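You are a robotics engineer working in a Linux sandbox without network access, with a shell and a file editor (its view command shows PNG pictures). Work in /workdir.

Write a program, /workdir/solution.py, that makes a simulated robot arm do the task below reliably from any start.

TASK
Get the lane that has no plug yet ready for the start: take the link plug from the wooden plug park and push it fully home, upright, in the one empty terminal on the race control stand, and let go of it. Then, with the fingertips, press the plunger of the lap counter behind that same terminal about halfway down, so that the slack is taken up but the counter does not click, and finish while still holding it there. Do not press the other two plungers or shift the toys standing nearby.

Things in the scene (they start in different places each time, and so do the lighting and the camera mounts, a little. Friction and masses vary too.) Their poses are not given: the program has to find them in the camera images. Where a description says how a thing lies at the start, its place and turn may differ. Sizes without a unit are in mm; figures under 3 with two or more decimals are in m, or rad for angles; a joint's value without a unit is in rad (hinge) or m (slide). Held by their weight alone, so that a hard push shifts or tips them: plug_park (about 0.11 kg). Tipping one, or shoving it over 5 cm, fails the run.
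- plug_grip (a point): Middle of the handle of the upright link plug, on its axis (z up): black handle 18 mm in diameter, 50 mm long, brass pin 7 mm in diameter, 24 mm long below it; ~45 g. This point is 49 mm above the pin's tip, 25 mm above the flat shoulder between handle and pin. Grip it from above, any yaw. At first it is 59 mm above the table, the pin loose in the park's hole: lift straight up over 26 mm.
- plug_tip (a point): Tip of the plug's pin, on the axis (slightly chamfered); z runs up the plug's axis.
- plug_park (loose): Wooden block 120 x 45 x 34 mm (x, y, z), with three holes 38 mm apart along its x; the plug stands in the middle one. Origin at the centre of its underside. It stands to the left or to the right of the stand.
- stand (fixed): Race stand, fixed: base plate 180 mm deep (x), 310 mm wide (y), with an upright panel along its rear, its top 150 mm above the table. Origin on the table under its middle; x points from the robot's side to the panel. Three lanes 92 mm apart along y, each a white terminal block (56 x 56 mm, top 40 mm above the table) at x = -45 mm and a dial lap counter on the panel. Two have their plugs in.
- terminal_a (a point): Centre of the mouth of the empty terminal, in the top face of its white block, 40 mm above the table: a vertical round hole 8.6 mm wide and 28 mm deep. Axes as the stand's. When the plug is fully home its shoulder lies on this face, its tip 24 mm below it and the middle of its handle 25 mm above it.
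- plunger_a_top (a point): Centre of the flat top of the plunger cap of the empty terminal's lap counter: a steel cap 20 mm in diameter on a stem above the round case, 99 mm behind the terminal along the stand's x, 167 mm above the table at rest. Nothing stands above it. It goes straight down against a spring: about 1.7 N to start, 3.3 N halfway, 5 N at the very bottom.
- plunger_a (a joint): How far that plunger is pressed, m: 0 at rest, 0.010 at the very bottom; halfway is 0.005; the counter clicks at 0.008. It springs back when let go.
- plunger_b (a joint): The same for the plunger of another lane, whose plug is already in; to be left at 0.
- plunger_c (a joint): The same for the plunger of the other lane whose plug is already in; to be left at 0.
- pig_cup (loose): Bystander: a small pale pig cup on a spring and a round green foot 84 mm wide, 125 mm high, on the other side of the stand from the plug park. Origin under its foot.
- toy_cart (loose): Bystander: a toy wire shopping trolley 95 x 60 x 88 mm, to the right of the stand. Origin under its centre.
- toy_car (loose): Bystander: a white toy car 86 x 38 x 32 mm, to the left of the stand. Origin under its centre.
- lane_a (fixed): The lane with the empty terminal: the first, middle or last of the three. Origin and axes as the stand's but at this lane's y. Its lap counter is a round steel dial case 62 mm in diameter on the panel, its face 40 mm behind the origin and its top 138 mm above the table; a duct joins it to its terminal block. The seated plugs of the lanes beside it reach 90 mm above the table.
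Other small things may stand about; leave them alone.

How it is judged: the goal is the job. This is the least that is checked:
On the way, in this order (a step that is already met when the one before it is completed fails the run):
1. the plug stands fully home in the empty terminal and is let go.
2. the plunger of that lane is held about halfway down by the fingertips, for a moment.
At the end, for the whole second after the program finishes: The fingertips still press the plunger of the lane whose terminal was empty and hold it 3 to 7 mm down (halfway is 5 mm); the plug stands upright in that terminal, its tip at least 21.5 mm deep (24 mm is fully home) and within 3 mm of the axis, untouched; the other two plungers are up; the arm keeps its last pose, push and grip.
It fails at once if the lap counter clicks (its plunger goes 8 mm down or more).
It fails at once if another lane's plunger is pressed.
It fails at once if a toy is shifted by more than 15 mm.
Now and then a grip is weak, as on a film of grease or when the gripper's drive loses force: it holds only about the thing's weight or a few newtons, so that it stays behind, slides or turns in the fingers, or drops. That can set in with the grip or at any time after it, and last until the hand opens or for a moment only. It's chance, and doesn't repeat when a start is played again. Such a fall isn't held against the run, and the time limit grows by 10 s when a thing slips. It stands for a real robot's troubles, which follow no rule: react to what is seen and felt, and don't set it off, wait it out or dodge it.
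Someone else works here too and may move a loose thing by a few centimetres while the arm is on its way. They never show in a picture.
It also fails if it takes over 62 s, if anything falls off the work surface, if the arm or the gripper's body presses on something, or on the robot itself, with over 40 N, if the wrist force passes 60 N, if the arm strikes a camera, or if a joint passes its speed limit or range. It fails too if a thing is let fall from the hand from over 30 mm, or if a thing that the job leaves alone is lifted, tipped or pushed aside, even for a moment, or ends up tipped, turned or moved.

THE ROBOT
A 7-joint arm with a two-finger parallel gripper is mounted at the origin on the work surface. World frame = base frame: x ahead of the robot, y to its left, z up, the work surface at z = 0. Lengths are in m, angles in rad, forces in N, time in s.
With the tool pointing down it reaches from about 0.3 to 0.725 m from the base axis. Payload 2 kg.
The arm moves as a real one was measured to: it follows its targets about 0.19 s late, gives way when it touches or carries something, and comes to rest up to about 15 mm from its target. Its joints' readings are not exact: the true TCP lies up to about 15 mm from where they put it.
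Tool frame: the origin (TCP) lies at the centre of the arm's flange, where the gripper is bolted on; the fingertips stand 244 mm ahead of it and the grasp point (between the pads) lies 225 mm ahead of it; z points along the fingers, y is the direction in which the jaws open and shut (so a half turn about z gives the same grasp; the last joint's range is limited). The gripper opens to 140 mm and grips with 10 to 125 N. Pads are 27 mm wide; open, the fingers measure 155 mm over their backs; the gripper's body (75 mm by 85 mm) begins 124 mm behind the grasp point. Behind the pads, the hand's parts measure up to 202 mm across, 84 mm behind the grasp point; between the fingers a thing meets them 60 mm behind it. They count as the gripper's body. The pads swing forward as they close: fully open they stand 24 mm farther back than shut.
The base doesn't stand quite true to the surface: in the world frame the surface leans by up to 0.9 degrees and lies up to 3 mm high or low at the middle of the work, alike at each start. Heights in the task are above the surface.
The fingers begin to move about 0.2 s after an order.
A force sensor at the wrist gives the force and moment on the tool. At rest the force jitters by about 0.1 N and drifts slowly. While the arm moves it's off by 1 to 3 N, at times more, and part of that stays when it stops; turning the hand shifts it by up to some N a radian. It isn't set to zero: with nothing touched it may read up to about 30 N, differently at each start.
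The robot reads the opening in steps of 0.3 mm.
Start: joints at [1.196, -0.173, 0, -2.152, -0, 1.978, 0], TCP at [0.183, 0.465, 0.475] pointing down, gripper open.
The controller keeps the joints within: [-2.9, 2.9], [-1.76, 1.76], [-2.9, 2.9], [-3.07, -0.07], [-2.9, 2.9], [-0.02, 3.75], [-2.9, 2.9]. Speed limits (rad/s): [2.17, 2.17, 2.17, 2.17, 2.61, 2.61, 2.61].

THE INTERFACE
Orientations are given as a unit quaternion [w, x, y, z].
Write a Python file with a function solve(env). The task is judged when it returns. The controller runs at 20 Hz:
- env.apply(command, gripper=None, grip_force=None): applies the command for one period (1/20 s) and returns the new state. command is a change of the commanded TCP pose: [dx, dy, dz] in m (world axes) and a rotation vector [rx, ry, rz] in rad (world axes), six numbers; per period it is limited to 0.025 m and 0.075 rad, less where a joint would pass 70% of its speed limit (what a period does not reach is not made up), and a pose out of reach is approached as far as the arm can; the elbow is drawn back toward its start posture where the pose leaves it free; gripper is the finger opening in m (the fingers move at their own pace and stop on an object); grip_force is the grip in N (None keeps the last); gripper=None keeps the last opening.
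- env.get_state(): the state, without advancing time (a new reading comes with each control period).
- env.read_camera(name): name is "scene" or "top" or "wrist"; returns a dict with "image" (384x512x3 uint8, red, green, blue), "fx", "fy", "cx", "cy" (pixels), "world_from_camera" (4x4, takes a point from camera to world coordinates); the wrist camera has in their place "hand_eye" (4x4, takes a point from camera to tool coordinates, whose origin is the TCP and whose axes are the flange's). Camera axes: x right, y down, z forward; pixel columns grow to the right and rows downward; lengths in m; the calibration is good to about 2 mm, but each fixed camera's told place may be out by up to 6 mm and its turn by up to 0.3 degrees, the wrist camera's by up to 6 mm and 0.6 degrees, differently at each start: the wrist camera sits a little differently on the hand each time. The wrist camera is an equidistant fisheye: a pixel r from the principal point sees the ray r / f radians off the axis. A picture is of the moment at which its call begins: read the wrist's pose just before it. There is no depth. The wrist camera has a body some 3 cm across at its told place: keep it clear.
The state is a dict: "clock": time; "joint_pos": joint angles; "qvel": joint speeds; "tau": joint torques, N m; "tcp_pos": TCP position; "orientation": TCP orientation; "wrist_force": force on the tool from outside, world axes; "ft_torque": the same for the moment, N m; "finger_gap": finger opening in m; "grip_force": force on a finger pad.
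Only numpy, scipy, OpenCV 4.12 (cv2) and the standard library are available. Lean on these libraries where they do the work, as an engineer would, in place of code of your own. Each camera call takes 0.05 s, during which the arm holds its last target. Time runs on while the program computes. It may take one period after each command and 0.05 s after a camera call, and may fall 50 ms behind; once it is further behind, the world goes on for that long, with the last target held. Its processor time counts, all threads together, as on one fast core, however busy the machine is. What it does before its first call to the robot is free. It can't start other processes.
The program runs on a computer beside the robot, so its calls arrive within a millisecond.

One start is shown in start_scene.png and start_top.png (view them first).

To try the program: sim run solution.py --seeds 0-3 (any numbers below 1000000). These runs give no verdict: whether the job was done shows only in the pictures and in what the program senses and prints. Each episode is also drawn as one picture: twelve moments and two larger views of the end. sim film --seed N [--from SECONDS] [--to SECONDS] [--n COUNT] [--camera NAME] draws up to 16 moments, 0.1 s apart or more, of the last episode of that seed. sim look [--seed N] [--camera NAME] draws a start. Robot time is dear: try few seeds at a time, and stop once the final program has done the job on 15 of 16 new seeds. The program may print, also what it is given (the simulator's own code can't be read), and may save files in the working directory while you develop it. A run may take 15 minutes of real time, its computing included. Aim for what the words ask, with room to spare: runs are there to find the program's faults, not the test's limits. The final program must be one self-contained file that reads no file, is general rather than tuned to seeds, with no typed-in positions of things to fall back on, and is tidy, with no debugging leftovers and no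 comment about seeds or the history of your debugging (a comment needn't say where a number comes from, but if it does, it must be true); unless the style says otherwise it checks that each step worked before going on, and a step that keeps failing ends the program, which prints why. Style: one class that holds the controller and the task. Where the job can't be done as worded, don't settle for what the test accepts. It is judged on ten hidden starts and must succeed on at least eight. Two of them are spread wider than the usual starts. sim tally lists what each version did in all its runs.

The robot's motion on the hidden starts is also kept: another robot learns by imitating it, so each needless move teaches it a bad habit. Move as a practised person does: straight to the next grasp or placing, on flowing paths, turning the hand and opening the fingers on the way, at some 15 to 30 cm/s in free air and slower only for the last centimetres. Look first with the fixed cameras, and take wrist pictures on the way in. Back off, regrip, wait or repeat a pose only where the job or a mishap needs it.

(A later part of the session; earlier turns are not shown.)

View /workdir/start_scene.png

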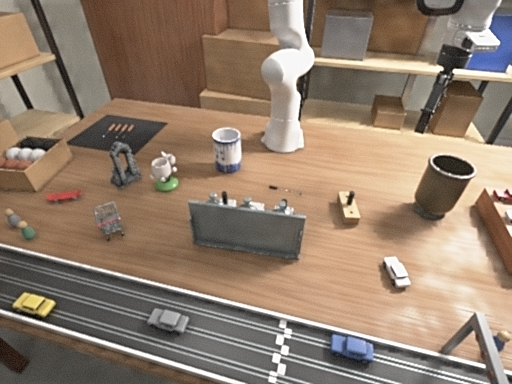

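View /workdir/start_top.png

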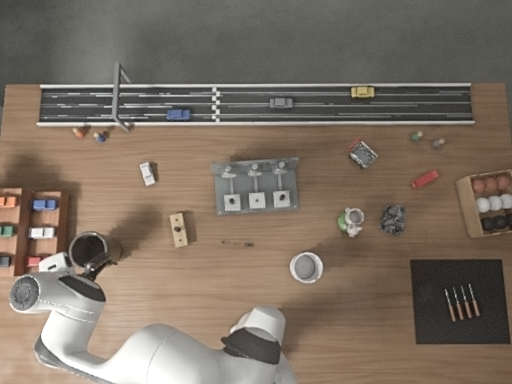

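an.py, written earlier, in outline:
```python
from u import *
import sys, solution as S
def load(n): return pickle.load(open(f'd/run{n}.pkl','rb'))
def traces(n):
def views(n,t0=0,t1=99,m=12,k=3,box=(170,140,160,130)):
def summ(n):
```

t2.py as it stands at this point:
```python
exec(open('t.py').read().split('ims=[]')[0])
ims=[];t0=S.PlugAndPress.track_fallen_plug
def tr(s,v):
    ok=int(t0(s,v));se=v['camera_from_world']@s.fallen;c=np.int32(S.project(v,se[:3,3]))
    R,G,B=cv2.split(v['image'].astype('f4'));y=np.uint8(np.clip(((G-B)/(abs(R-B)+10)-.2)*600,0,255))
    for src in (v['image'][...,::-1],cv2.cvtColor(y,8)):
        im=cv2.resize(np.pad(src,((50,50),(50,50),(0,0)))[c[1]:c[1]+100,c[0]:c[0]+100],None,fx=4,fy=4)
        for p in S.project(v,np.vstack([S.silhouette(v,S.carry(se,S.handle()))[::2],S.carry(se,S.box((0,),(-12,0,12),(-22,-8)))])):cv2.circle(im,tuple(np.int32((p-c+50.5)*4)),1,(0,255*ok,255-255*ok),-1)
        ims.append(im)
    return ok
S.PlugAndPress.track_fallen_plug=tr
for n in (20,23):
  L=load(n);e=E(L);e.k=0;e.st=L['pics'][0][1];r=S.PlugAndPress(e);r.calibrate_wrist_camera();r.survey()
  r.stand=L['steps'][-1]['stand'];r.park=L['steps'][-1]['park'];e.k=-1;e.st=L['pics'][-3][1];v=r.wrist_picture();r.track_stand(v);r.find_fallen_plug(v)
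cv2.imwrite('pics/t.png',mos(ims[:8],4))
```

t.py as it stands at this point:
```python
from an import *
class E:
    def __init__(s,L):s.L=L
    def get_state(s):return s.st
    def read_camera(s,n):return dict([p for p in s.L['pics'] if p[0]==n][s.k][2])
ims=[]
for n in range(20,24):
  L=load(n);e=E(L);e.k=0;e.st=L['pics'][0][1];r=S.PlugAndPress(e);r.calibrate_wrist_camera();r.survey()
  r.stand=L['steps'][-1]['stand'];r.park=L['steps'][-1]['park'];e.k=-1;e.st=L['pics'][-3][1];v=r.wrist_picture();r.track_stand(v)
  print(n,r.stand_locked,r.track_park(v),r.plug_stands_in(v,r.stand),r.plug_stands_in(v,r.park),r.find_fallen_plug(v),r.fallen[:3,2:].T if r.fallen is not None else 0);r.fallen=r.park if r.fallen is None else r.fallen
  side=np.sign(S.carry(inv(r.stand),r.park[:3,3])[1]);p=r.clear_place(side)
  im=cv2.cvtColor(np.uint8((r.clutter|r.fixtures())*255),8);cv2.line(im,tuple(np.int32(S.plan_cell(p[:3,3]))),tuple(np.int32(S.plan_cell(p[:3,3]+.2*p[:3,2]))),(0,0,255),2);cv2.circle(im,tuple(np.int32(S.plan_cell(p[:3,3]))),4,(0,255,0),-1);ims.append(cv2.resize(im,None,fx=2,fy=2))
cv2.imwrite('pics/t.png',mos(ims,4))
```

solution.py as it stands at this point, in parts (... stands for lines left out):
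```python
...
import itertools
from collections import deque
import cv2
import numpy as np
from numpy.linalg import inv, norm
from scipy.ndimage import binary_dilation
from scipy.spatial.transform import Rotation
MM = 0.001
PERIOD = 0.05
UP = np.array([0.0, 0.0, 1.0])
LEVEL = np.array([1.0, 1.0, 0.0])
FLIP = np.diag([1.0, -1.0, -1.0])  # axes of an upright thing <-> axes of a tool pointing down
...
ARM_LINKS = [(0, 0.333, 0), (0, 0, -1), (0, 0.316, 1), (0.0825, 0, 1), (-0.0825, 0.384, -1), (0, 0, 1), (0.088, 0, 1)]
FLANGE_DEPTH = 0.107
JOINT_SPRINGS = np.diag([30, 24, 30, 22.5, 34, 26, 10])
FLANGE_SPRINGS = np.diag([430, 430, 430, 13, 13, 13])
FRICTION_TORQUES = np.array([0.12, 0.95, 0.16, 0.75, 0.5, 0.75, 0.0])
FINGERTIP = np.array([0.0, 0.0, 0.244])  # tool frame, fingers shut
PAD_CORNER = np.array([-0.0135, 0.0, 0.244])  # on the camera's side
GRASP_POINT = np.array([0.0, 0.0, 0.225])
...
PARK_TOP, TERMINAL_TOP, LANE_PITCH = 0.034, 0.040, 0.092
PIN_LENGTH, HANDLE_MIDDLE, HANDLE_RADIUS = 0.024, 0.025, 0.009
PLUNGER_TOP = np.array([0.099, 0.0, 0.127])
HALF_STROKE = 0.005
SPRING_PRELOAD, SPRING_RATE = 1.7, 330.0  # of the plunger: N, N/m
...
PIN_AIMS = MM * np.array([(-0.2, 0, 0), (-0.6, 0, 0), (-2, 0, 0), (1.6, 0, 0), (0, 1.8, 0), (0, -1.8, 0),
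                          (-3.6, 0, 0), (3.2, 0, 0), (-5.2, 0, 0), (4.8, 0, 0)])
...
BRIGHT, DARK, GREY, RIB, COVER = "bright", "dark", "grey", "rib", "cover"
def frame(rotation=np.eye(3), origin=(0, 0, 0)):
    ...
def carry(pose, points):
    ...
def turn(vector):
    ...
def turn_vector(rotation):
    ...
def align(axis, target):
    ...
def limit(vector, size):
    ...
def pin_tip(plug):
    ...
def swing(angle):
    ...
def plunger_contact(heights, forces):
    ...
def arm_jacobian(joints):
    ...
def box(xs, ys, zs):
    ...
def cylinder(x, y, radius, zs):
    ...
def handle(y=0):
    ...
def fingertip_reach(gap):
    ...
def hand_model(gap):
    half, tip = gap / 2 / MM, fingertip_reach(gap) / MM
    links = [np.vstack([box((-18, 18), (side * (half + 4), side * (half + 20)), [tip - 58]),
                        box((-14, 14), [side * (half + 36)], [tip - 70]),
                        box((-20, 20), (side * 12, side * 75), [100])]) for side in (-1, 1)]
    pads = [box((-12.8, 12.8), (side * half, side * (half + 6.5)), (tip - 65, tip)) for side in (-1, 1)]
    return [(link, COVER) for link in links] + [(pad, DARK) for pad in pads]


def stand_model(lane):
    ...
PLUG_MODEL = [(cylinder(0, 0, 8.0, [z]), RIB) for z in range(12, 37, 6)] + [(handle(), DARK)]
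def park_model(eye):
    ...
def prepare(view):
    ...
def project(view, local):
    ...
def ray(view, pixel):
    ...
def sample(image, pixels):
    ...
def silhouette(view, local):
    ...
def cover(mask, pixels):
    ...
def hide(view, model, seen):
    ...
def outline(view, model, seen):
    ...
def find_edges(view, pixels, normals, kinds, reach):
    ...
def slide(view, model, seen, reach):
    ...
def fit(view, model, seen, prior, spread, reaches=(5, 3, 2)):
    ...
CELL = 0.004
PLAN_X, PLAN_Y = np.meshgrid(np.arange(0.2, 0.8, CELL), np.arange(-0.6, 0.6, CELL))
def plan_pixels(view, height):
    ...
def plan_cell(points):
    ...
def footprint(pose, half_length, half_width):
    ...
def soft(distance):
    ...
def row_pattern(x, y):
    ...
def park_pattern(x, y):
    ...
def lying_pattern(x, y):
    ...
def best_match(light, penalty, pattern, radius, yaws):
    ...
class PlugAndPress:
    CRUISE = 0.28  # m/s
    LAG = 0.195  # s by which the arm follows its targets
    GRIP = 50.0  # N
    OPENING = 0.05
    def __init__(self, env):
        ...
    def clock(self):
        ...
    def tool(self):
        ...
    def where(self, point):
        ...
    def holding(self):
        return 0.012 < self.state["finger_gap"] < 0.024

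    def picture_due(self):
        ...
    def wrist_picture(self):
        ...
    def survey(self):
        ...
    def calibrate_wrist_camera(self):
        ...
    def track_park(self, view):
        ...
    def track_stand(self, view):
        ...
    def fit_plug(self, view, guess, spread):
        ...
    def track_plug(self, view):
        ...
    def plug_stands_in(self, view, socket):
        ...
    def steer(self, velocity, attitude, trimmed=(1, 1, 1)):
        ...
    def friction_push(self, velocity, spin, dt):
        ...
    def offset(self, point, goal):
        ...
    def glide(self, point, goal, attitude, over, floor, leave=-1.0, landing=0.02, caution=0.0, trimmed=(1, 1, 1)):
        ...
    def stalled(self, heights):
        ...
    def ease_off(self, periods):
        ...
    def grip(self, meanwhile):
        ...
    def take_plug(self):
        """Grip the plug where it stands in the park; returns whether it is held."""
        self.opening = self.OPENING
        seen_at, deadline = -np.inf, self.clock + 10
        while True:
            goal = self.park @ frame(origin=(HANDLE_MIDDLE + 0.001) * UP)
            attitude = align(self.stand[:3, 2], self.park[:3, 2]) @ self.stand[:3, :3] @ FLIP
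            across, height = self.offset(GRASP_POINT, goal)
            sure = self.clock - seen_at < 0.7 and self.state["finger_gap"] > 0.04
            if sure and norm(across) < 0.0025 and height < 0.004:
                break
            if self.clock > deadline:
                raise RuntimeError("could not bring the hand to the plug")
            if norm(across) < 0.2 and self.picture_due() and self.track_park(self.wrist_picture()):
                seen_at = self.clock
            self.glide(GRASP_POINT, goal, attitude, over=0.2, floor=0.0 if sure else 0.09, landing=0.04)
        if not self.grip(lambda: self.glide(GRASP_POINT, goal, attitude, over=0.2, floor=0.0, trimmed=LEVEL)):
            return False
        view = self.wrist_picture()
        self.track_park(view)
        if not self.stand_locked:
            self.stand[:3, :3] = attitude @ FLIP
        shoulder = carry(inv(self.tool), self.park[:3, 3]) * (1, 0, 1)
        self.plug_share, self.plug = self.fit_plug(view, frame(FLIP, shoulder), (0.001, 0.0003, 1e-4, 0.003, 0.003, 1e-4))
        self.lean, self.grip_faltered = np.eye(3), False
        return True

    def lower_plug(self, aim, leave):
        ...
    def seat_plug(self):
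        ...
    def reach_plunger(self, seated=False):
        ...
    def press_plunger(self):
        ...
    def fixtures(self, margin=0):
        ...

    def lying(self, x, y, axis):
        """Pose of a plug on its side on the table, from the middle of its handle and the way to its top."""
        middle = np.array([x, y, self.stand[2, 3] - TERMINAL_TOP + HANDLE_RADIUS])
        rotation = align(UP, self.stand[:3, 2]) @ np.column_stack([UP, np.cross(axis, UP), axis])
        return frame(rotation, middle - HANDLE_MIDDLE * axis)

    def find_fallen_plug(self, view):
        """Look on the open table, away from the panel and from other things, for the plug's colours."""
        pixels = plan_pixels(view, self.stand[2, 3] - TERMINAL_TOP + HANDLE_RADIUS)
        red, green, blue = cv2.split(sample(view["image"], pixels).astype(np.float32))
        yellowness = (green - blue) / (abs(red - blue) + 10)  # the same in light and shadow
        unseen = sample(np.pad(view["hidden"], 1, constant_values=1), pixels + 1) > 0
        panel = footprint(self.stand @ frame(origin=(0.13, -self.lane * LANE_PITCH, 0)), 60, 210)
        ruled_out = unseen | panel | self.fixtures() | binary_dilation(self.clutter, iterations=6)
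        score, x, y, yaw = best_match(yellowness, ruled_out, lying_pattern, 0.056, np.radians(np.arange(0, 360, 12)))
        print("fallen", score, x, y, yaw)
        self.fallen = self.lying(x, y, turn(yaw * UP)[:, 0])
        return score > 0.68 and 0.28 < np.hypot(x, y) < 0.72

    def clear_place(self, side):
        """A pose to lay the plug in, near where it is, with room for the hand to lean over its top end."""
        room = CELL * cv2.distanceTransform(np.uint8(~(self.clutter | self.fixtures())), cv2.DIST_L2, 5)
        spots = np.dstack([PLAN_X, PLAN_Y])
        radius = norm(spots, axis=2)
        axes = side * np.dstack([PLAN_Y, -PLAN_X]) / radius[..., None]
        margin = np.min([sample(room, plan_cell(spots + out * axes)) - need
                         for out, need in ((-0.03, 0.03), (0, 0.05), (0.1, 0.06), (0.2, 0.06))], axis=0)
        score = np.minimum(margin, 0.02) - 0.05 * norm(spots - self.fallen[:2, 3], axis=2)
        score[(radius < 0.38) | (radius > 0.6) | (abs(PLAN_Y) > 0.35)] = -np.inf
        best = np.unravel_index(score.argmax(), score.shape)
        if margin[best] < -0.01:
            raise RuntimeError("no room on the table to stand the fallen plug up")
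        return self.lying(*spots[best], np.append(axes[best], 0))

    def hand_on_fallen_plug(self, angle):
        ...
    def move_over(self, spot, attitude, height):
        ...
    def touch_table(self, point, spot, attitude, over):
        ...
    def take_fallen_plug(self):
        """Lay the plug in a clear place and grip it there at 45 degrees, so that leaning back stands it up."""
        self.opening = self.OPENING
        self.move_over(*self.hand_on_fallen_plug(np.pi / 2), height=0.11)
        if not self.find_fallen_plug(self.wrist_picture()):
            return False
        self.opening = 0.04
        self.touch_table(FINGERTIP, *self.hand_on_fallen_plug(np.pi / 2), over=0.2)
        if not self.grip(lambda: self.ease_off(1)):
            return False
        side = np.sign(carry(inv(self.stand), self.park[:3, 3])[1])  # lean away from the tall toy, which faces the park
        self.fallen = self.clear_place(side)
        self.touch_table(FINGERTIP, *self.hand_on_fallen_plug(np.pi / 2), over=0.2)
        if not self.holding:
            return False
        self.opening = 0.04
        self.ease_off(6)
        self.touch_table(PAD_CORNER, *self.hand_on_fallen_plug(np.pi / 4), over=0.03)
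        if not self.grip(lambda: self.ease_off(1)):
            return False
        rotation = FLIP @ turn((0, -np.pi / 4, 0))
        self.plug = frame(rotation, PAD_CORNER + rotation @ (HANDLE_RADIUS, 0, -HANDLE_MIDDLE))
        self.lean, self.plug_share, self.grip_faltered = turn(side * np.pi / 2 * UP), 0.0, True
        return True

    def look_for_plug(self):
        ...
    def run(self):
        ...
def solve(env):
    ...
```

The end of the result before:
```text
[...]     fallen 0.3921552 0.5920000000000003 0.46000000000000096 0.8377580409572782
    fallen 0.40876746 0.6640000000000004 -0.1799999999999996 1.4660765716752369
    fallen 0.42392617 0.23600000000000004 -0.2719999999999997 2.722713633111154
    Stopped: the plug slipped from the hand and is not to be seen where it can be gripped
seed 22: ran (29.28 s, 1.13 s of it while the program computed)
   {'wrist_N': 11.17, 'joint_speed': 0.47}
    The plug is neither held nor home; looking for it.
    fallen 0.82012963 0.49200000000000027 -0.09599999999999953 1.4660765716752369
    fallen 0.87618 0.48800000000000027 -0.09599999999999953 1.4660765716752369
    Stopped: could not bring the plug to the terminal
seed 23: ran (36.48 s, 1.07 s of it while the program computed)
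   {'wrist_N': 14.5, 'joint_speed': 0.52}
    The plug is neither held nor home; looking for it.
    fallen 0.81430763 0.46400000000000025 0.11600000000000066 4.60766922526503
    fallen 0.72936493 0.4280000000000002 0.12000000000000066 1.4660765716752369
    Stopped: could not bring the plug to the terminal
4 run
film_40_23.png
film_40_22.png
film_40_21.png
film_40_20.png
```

```bash
cd /workdir; python3 -c "
from an import *
cv2.imwrite('pics/v.png',np.vstack([views(20,17,24,8,k=1,box=(0,0,512,384)),views(22,17,24,4,k=1,box=(0,0,512,384)),views(23,4,9,4,k=1,box=(0,0,512,384))]))
for n in (20,22,23):
  L=load(n);print([(round(L['pics'][f[0]][1]['clock'],1),round(f[2],2)) for f in L['fits'] if f[1]=='track_stand'][-30:][::3])
  ph=None
  for s in L['steps']:
    if s['ph'][:2]!=ph: ph=s['ph'][:2];print(round(s['clock'],1),ph,s['joint_pos'],s['finger_gap'])
  print(s['joint_pos'])
"; sim film --seed 21 --from 3.4 --to 6 --camera scene --n 12
```

View /workdir/pics/v.png

View /workdir/pics/film_40_20.png

```text
[(22.2, np.float64(0.54)), (22.8, np.float64(0.53)), (23.4, np.float64(0.56)), (24.0, np.float64(0.54)), (24.6, np.float64(0.54)), (25.2, np.float64(0.54)), (25.8, np.float64(0.54)), (26.4, np.float64(0.55)), (27.0, np.float64(0.55)), (27.6, np.float64(0.54))]
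0.4 ['take_plug', 'glide'] [ 1.2  -0.17 -0.   -2.15 -0.    1.98  0.  ] 0.139988
5.2 ['take_plug', 'grip'] [-0.36  0.52 -0.38 -1.74  0.22  2.25 -0.83] 0.049928
5.6 ['seat_plug', 'lower_plug'] [-0.4   0.51 -0.34 -1.76  0.2   2.26 -0.83] 0.016116
7.1 ['look_for_plug', 'ease_off'] [-0.33  0.11 -0.17 -1.97 -0.    2.1  -0.51] 0.0
7.8 ['take_fallen_plug', 'move_over'] [-0.29  0.03 -0.1  -2.07 -0.02  2.13 -0.39] 0.049928
10.4 ['take_fallen_plug', 'touch_table'] [-0.35  0.26 -0.15 -1.95  0.01  2.23  1.1 ] 0.049928
12.1 ['take_fallen_plug', 'grip'] [-0.4   0.4  -0.11 -2.03  0.03  2.46  1.17] 0.040132
12.5 ['take_fallen_plug', 'touch_table'] [-0.4   0.4  -0.1  -2.03  0.03  2.46  1.18] 0.014535999999999999
15.5 ['take_fallen_plug', 'ease_off'] [-0.59  0.23 -0.11 -2.31  0.01  2.57  1.59] 0.014535999999999999
15.8 ['take_fallen_plug', 'touch_table'] [-0.59  0.22 -0.1  -2.31  0.01  2.57  1.59] 0.039816
17.7 ['take_fallen_plug', 'grip'] [-0.17  0.5  -0.17 -2.02 -0.75  2.04  2.48] 0.040132
18.1 ['seat_plug', 'lower_plug'] [-0.17  0.5  -0.18 -2.02 -0.75  2.05  2.48] 0.01422
[-0.24  0.19  0.08 -2.15  0.83  2.03  0.9 ]
[(21.7, np.float64(0.42)), (22.3, np.float64(0.42)), (22.9, np.float64(0.34)), (23.5, np.float64(0.5)), (24.1, np.float64(0.35)), (24.7, np.float64(0.55)), (25.3, np.float64(0.41)), (25.9, np.float64(0.33)), (26.5, np.float64(0.4)), (27.1, np.float64(0.54))]
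0.4 ['take_plug', 'glide'] [ 1.2  -0.17 -0.   -2.15 -0.    1.98  0.  ] 0.139988
4.5 ['take_plug', 'grip'] [-0.04  0.14 -0.53 -2.32  0.05  2.45 -0.69] 0.049928
5.0 ['seat_plug', 'lower_plug'] [-0.11  0.14 -0.46 -2.32  0.05  2.46 -0.69] 0.016116
6.8 ['look_for_plug', 'ease_off'] [-0.05 -0.13 -0.07 -2.28 -0.05  2.17 -0.18] 0.0
7.4 ['take_fallen_plug', 'move_over'] [ 0.   -0.1  -0.   -2.21 -0.04  2.12 -0.08] 0.049928
10.2 ['take_fallen_plug', 'touch_table'] [-0.17 -0.07 -0.01 -2.37 -0.03  2.34  1.45] 0.049928
11.8 ['take_fallen_plug', 'grip'] [-0.18  0.13 -0.01 -2.45 -0.03  2.61  1.53] 0.040132
12.1 ['take_fallen_plug', 'touch_table'] [-0.18  0.12 -0.01 -2.45 -0.03  2.61  1.53] 0.01422
14.8 ['take_fallen_plug', 'ease_off'] [-0.16 -0.09  0.03 -2.74 -0.04  2.69  1.62] 0.013588
15.1 ['take_fallen_plug', 'touch_table'] [-0.16 -0.1   0.03 -2.74 -0.04  2.67  1.62] 0.039816
17.2 ['take_fallen_plug', 'grip'] [ 0.19  0.28  0.16 -2.39 -0.87  2.03  2.74] 0.040132
17.6 ['seat_plug', 'lower_plug'] [ 0.22  0.28  0.12 -2.4  -0.86  2.03  2.74] 0.01422
[-0.42  0.26  0.1  -2.01  0.72  1.85  0.81]
[(28.9, np.float64(0.53)), (29.5, np.float64(0.51)), (30.1, np.float64(0.57)), (30.7, np.float64(0.51)), (31.3, np.float64(0.55)), (31.9, np.float64(0.58)), (32.5, np.float64(0.54)), (33.1, np.float64(0.48)), (33.7, np.float64(0.52)), (34.3, np.float64(0.54))]
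0.4 ['take_plug', 'glide'] [ 1.2  -0.17 -0.   -2.15  0.    1.98  0.  ] 0.139988
3.3 ['take_plug', 'grip'] [ 0.73  0.47 -0.21 -1.82  0.1   2.29  0.66] 0.049928
3.7 ['seat_plug', 'lower_plug'] [ 0.71  0.46 -0.19 -1.83  0.1   2.31  0.66] 0.016116
5.3 ['look_for_plug', 'ease_off'] [ 0.49  0.08 -0.24 -2.06  0.02  2.17  0.46] 0.0
5.9 ['take_fallen_plug', 'move_over'] [ 0.41  0.03 -0.26 -2.12  0.01  2.17  0.35] 0.049928
8.5 ['take_fallen_plug', 'touch_table'] [ 0.41 -0.15 -0.15 -2.45 -0.07  2.34 -1.06] 0.049928
14.8 ['take_fallen_plug', 'grip'] [ 0.18  0.02  0.11 -2.62 -0.08  2.68  2.07] 0.040132
15.1 ['take_fallen_plug', 'touch_table'] [ 0.19  0.01  0.1  -2.63 -0.08  2.67  2.07] 0.014535999999999999
21.6 ['take_fallen_plug', 'ease_off'] [ 0.37 -0.07 -0.18 -2.72 -0.11  2.7  -1.49] 0.013904
21.9 ['take_fallen_plug', 'touch_table'] [ 0.35 -0.07 -0.16 -2.72 -0.11  2.68 -1.5 ] 0.039816
24.4 ['take_fallen_plug', 'grip'] [-0.09  0.27 -0.17 -2.4   0.86  2.08 -2.72] 0.040132
24.8 ['seat_plug', 'lower_plug'] [-0.12  0.26 -0.13 -2.41  0.85  2.09 -2.72] 0.01422
[ 0.5   0.42 -0.18 -1.78 -0.62  1.72 -0.79]
picture: /workdir/pics/part_0_21.png
```

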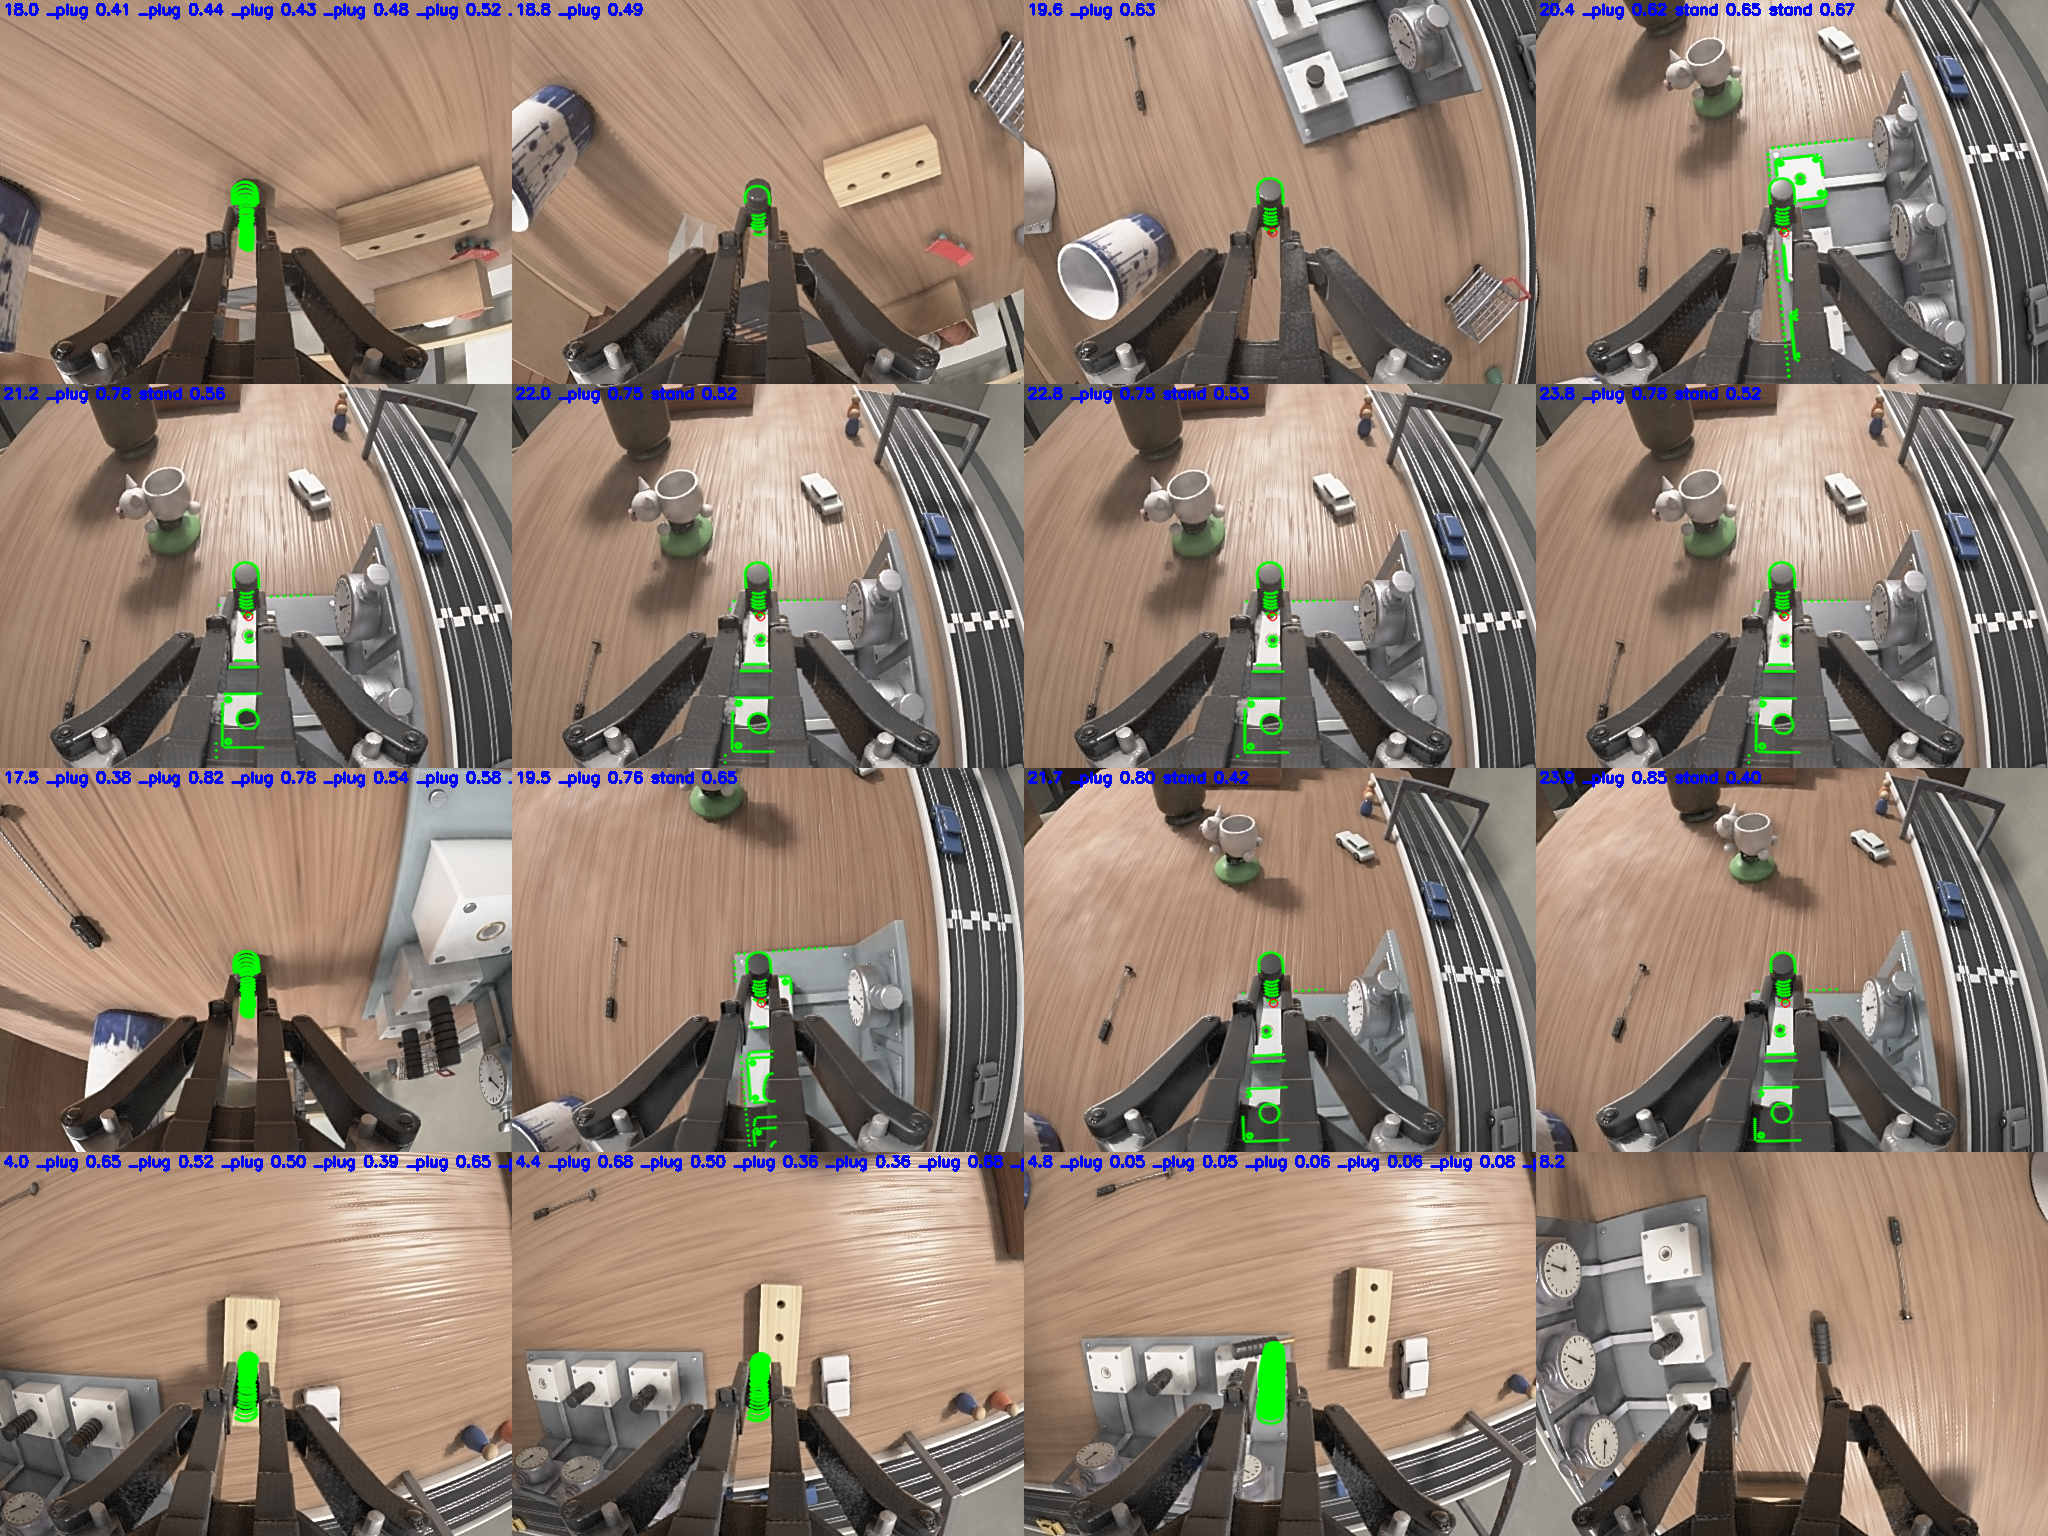

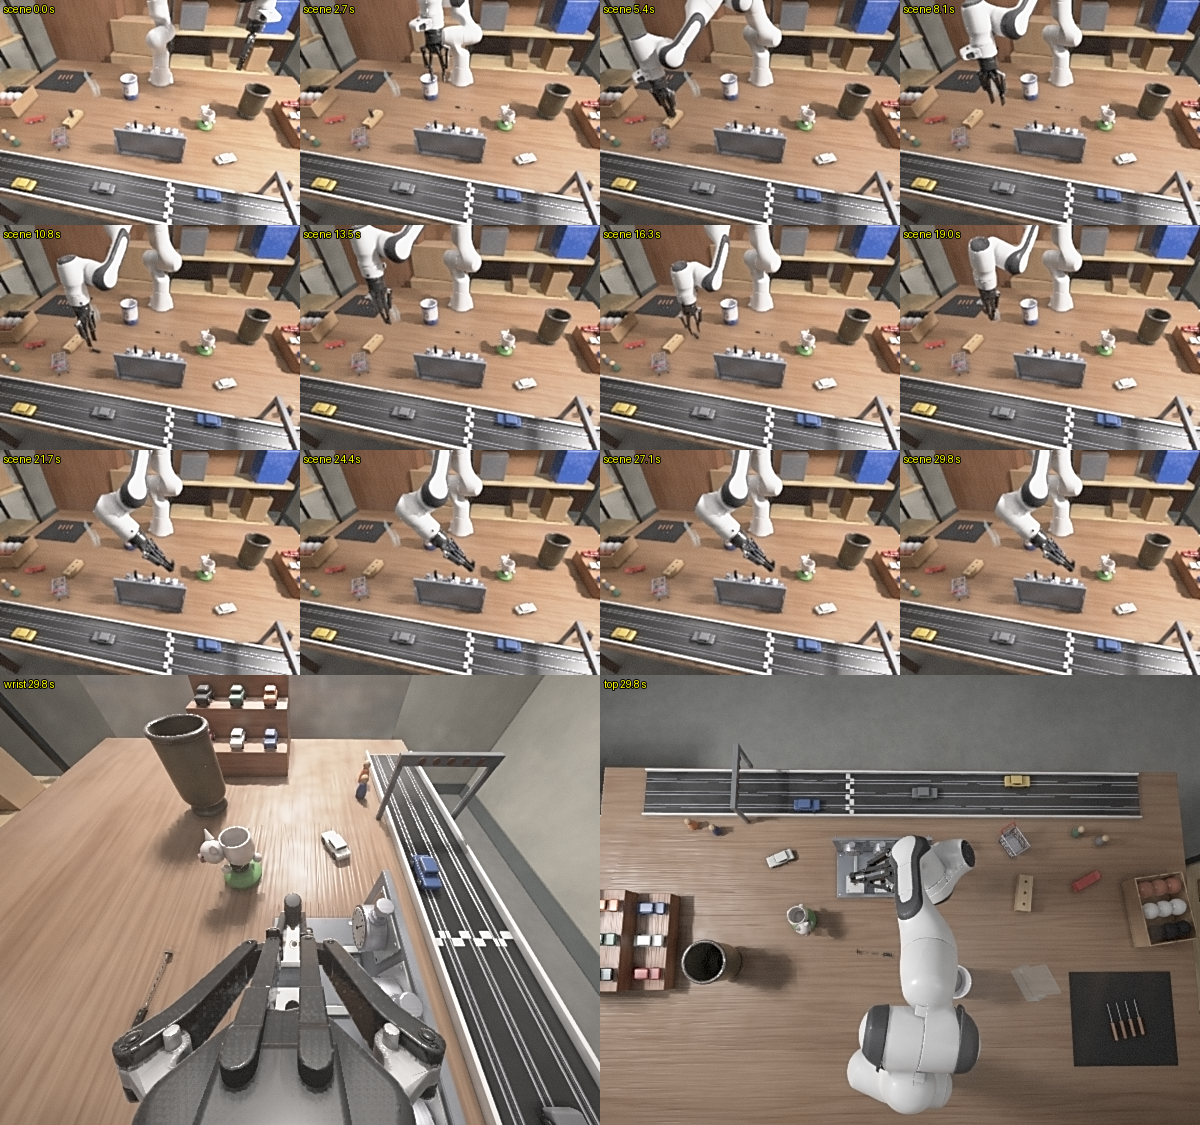

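```bash
cd /workdir; python3 - <<'E'
s=open('solution.py').read()
def rep(a,b):
    global s
    assert s.count(a)==1,(a,s.count(a)); s=s.replace(a,b)
rep('''(side * (half + 4), side * (half + 20)), [tip - 58]),''','''(side * (half + 1), side * (half + 20)), [tip - 62]),''')
rep('''box((-20, 20), (side * 12, side * 75), [100])]) for side in (-1, 1)]''','''box((-20, 20), (side * 5, side * 75), [100])]) for side in (-1, 1)]
    links.append(box((-37, 37), (-45, 45), (95, 112)))''')
rep("0.012 < self.state","0.01 < self.state")
rep("def find_fallen_plug(self, view):","def find_fallen_plug(self, view, yaws=np.radians(np.arange(0, 360, 12))):")
rep("0.056, np.radians(np.arange(0, 360, 12)))","0.056, yaws)")
rep('''        self.opening = self.OPENING
        self.move_over(*self.hand_on_fallen_plug(np.pi / 2), height=0.11)
        if not self.find_fallen_plug(self.wrist_picture()):
''','''        self.opening = 0.09
        self.move_over(*self.hand_on_fallen_plug(np.pi / 2), height=0.12)
        yaw = np.arctan2(self.fallen[1, 2], self.fallen[0, 2])
        if not self.find_fallen_plug(self.wrist_picture(), yaw + np.radians(np.arange(-48, 49, 6))):
''')
rep('''        axes = side * np.dstack([PLAN_Y, -PLAN_X]) / radius[..., None]
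''','''        axes = spots / radius[..., None] @ turn(side * 1.8 * UP)[:2, :2]  # across the arm, as the wrist allows
''')
rep("(radius < 0.38)","(radius < 0.4)")
open('solution.py','w').write(s)
E
cat > t2.py <<'E'
exec(open('t.py').read().split('ims=[]')[0])
ims=[];f0=S.fit;last=[]
def f(*a): r=f0(*a);last.append(r);return r
S.fit=f
for n in (20,22,23):
  L=load(n);e=E(L);e.k=0;e.st=L['pics'][0][1];r=S.PlugAndPress(e);r.calibrate_wrist_camera();r.survey();W=[p for p in L['pics'] if p[0]=='wrist']
  t0=[s for s in L['steps'] if s['ph'][:2]==['take_fallen_plug','grip']][-1];r.stand=t0['stand'].copy();t0=t0['clock']
  for k,p in enumerate(W):
    if not t0+1.5<p[1]['clock']<t0+5.5:continue
    e.k=k;e.st=p[1];v=r.wrist_picture();pl=min(L['steps'],key=lambda s:abs(s['clock']-p[1]['clock']-.1))['plug'];S.hide(v,[(S.cylinder(0,0,9,(-24,50)),S.COVER)],r.camera_from_tool@pl)
    if np.linalg.norm(r.where(S.FINGERTIP)[:2]-r.stand[:2,3])>.2:continue
    r.track_stand(v);print(n,'%.1f %.2f'%(p[1]['clock'],last[-1][0]),r.stand_locked,r.stand[:3,3]*1e3,r.stand[:3,2]*100,S.pin_tip(pl)*1e3)
  im=v['image'][...,::-1].copy();im[v['hidden']>0,0]=200;im=cv2.resize(im,None,fx=3,fy=3)
  for q in S.project(v,S.outline(v,r.stand_model,last[-1][1])[0]):cv2.circle(im,tuple(np.int32(q*3+1)),1,(0,255,0),-1)
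  ims.append(im[500:,450:1050])
cv2.imwrite('pics/t.png',mos(ims,3))
E
python3 t2.py
```

View /workdir/pics/t.png

View /workdir/pics/film_40_21.png

```text
20 20.0 0.84 True [539.45 121.58  33.75] [-0.87  3.45 99.94] [ 16.26  -0.66 261.06]
20 20.2 0.80 True [539.08 122.21  33.55] [-0.82  3.45 99.94] [ 16.26  -0.66 261.06]
20 20.4 0.77 True [538.68 122.45  34.91] [-0.78  3.37 99.94] [ 16.26  -0.66 261.06]
20 20.6 0.77 True [538.43 122.92  35.24] [-0.79  3.4  99.94] [ 16.26  -0.66 261.06]
20 20.8 0.74 True [538.18 123.08  35.38] [-0.78  3.41 99.94] [ 16.26  -0.66 261.06]
20 21.0 0.93 True [537.81 123.7   35.3 ] [-0.78  3.45 99.94] [ 16.26  -0.66 261.06]
20 21.2 1.00 True [537.74 123.91  35.04] [-0.76  3.5  99.94] [ 16.26  -0.66 261.06]
20 21.4 1.00 True [537.77 123.95  34.88] [-0.74  3.53 99.93] [ 16.26  -0.66 261.06]
20 21.6 1.00 True [537.7  124.07  34.75] [-0.72  3.57 99.93] [ 16.26  -0.66 261.06]
20 21.8 1.00 True [537.83 124.19  34.53] [-0.71  3.59 99.93] [ 16.26  -0.66 261.06]
20 22.0 0.93 True [537.55 124.2   34.3 ] [-0.7   3.62 99.93] [ 16.26  -0.66 261.06]
20 22.2 1.00 True [537.55 124.34  34.2 ] [-0.68  3.65 99.93] [ 16.26  -0.66 261.06]
20 22.4 1.00 True [537.62 124.35  33.91] [-0.68  3.67 99.93] [ 16.26  -0.66 261.06]
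20 22.6 1.00 True [537.6  124.44  33.77] [-0.67  3.69 99.93] [ 16.26  -0.66 261.06]
20 22.8 1.00 True [537.61 124.5   33.78] [-0.67  3.7  99.93] [ 16.26  -0.66 261.06]
20 23.0 1.00 True [537.7  124.64  33.82] [-0.66  3.7  99.93] [ 16.26  -0.66 261.06]
20 23.2 1.00 True [537.7  124.8   33.65] [-0.64  3.73 99.93] [ 16.26  -0.66 261.06]
20 23.4 1.00 True [537.72 124.8   33.51] [-0.63  3.75 99.93] [ 16.26  -0.66 261.06]
22 19.1 0.89 True [540.42  38.04  44.69] [-3.27  2.1  99.92] [ 20.56  -0.44 265.42]
22 19.3 0.90 True [539.41  37.19  44.03] [-3.26  2.12 99.92] [ 20.56  -0.44 265.42]
22 19.5 1.00 True [538.08  35.73  43.62] [-3.24  2.18 99.92] [ 20.56  -0.44 265.42]
22 19.7 0.88 True [536.17  34.68  42.49] [-3.21  2.25 99.92] [ 20.56  -0.44 265.42]
22 19.9 0.80 True [535.27  33.78  41.94] [-3.19  2.3  99.92] [ 20.56  -0.44 265.42]
22 20.1 1.00 True [534.47  33.05  41.8 ] [-3.18  2.31 99.92] [ 20.56  -0.44 265.42]
22 20.3 1.00 True [534.5   32.66  41.65] [-3.17  2.31 99.92] [ 20.56  -0.44 265.42]
22 20.5 1.00 True [534.46  32.75  41.69] [-3.16  2.31 99.92] [ 20.56  -0.44 265.42]
22 20.7 1.00 True [534.4   32.61  41.64] [-3.15  2.31 99.92] [ 20.56  -0.44 265.42]
22 20.9 1.00 True [534.31  32.7   41.69] [-3.14  2.31 99.92] [ 20.56  -0.44 265.42]
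22 21.1 1.00 True [534.2   32.82  41.76] [-3.13  2.31 99.92] [ 20.56  -0.44 265.42]
22 21.3 1.00 True [534.1   32.67  41.71] [-3.12  2.32 99.92] [ 20.56  -0.44 265.42]
22 21.5 1.00 True [533.98  32.56  41.68] [-3.11  2.32 99.92] [ 20.56  -0.44 265.42]
22 21.7 1.00 True [533.84  32.8   41.8 ] [-3.1   2.31 99.93] [ 20.56  -0.44 265.42]
22 21.9 1.00 True [533.85  32.63  41.73] [-3.1   2.32 99.93] [ 20.56  -0.44 265.42]
22 22.1 1.00 True [533.74  32.58  41.72] [-3.09  2.32 99.93] [ 20.56  -0.44 265.42]
22 22.3 1.00 True [533.63  32.52  41.71] [-3.08  2.32 99.93] [ 20.56  -0.44 265.42]
22 22.5 1.00 True [533.51  32.61  41.76] [-3.07  2.32 99.93] [ 20.56  -0.44 265.42]
22 22.7 1.00 True [533.41  32.63  41.78] [-3.06  2.32 99.93] [ 20.56  -0.44 265.42]
22 22.9 1.00 True [533.45  32.69  41.8 ] [-3.06  2.32 99.93] [ 20.56  -0.44 265.42]
23 26.3 0.89 True [559.3  -23.94  47.31] [-4.04  1.83 99.9 ] [ 18.55  -0.15 263.33]
23 26.5 0.92 True [560.05 -23.08  48.79] [-4.01  1.88 99.9 ] [ 18.55  -0.15 263.33]
23 26.7 0.95 True [560.86 -21.86  48.54] [-4.03  1.88 99.9 ] [ 18.55  -0.15 263.33]
23 26.9 0.90 True [561.54 -21.13  47.55] [-4.01  1.84 99.9 ] [ 18.55  -0.15 263.33]
23 27.1 0.87 True [561.8  -19.82  46.54] [-4.01  1.8  99.9 ] [ 18.55  -0.15 263.33]
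23 27.3 0.88 True [561.91 -18.93  46.3 ] [-4.02  1.81 99.9 ] [ 18.55  -0.15 263.33]
23 27.5 0.92 True [561.98 -18.81  46.01] [-4.    1.79 99.9 ] [ 18.55  -0.15 263.33]
23 27.7 0.91 True [561.07 -18.03  46.16] [-3.99  1.82 99.9 ] [ 18.55  -0.15 263.33]
23 27.9 0.90 True [560.31 -18.08  46.23] [-3.99  1.82 99.9 ] [ 18.55  -0.15 263.33]
23 28.1 1.00 True [560.82 -18.24  46.16] [-3.98  1.81 99.9 ] [ 18.55  -0.15 263.33]
23 28.3 1.00 True [561.17 -18.54  45.91] [-3.98  1.77 99.91] [ 18.55  -0.15 263.33]
23 28.5 1.00 True [561.11 -18.33  45.83] [-3.97  1.77 99.91] [ 18.55  -0.15 263.33]
23 28.7 1.00 True [561.15 -18.36  45.83] [-3.96  1.77 99.91] [ 18.55  -0.15 263.33]
23 28.9 1.00 True [561.66 -18.79  45.74] [-3.96  1.75 99.91] [ 18.55  -0.15 263.33]
23 29.1 1.00 True [562.2  -19.16  45.49] [-3.96  1.71 99.91] [ 18.55  -0.15 263.33]
23 29.3 1.00 True [562.51 -19.46  45.31] [-3.95  1.68 99.91] [ 18.55  -0.15 263.33]
23 29.5 0.80 True [561.93 -19.15  45.3 ] [-3.94  1.69 99.91] [ 18.55  -0.15 263.33]
23 29.7 0.91 True [562.18 -19.39  45.16] [-3.94  1.67 99.91] [ 18.55  -0.15 263.33]
23 29.9 0.91 True [562.3  -19.53  45.12] [-3.94  1.66 99.91] [ 18.55  -0.15 263.33]
23 30.1 1.00 True [562.26 -19.42  44.86] [-3.93  1.63 99.91] [ 18.55  -0.15 263.33]
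```

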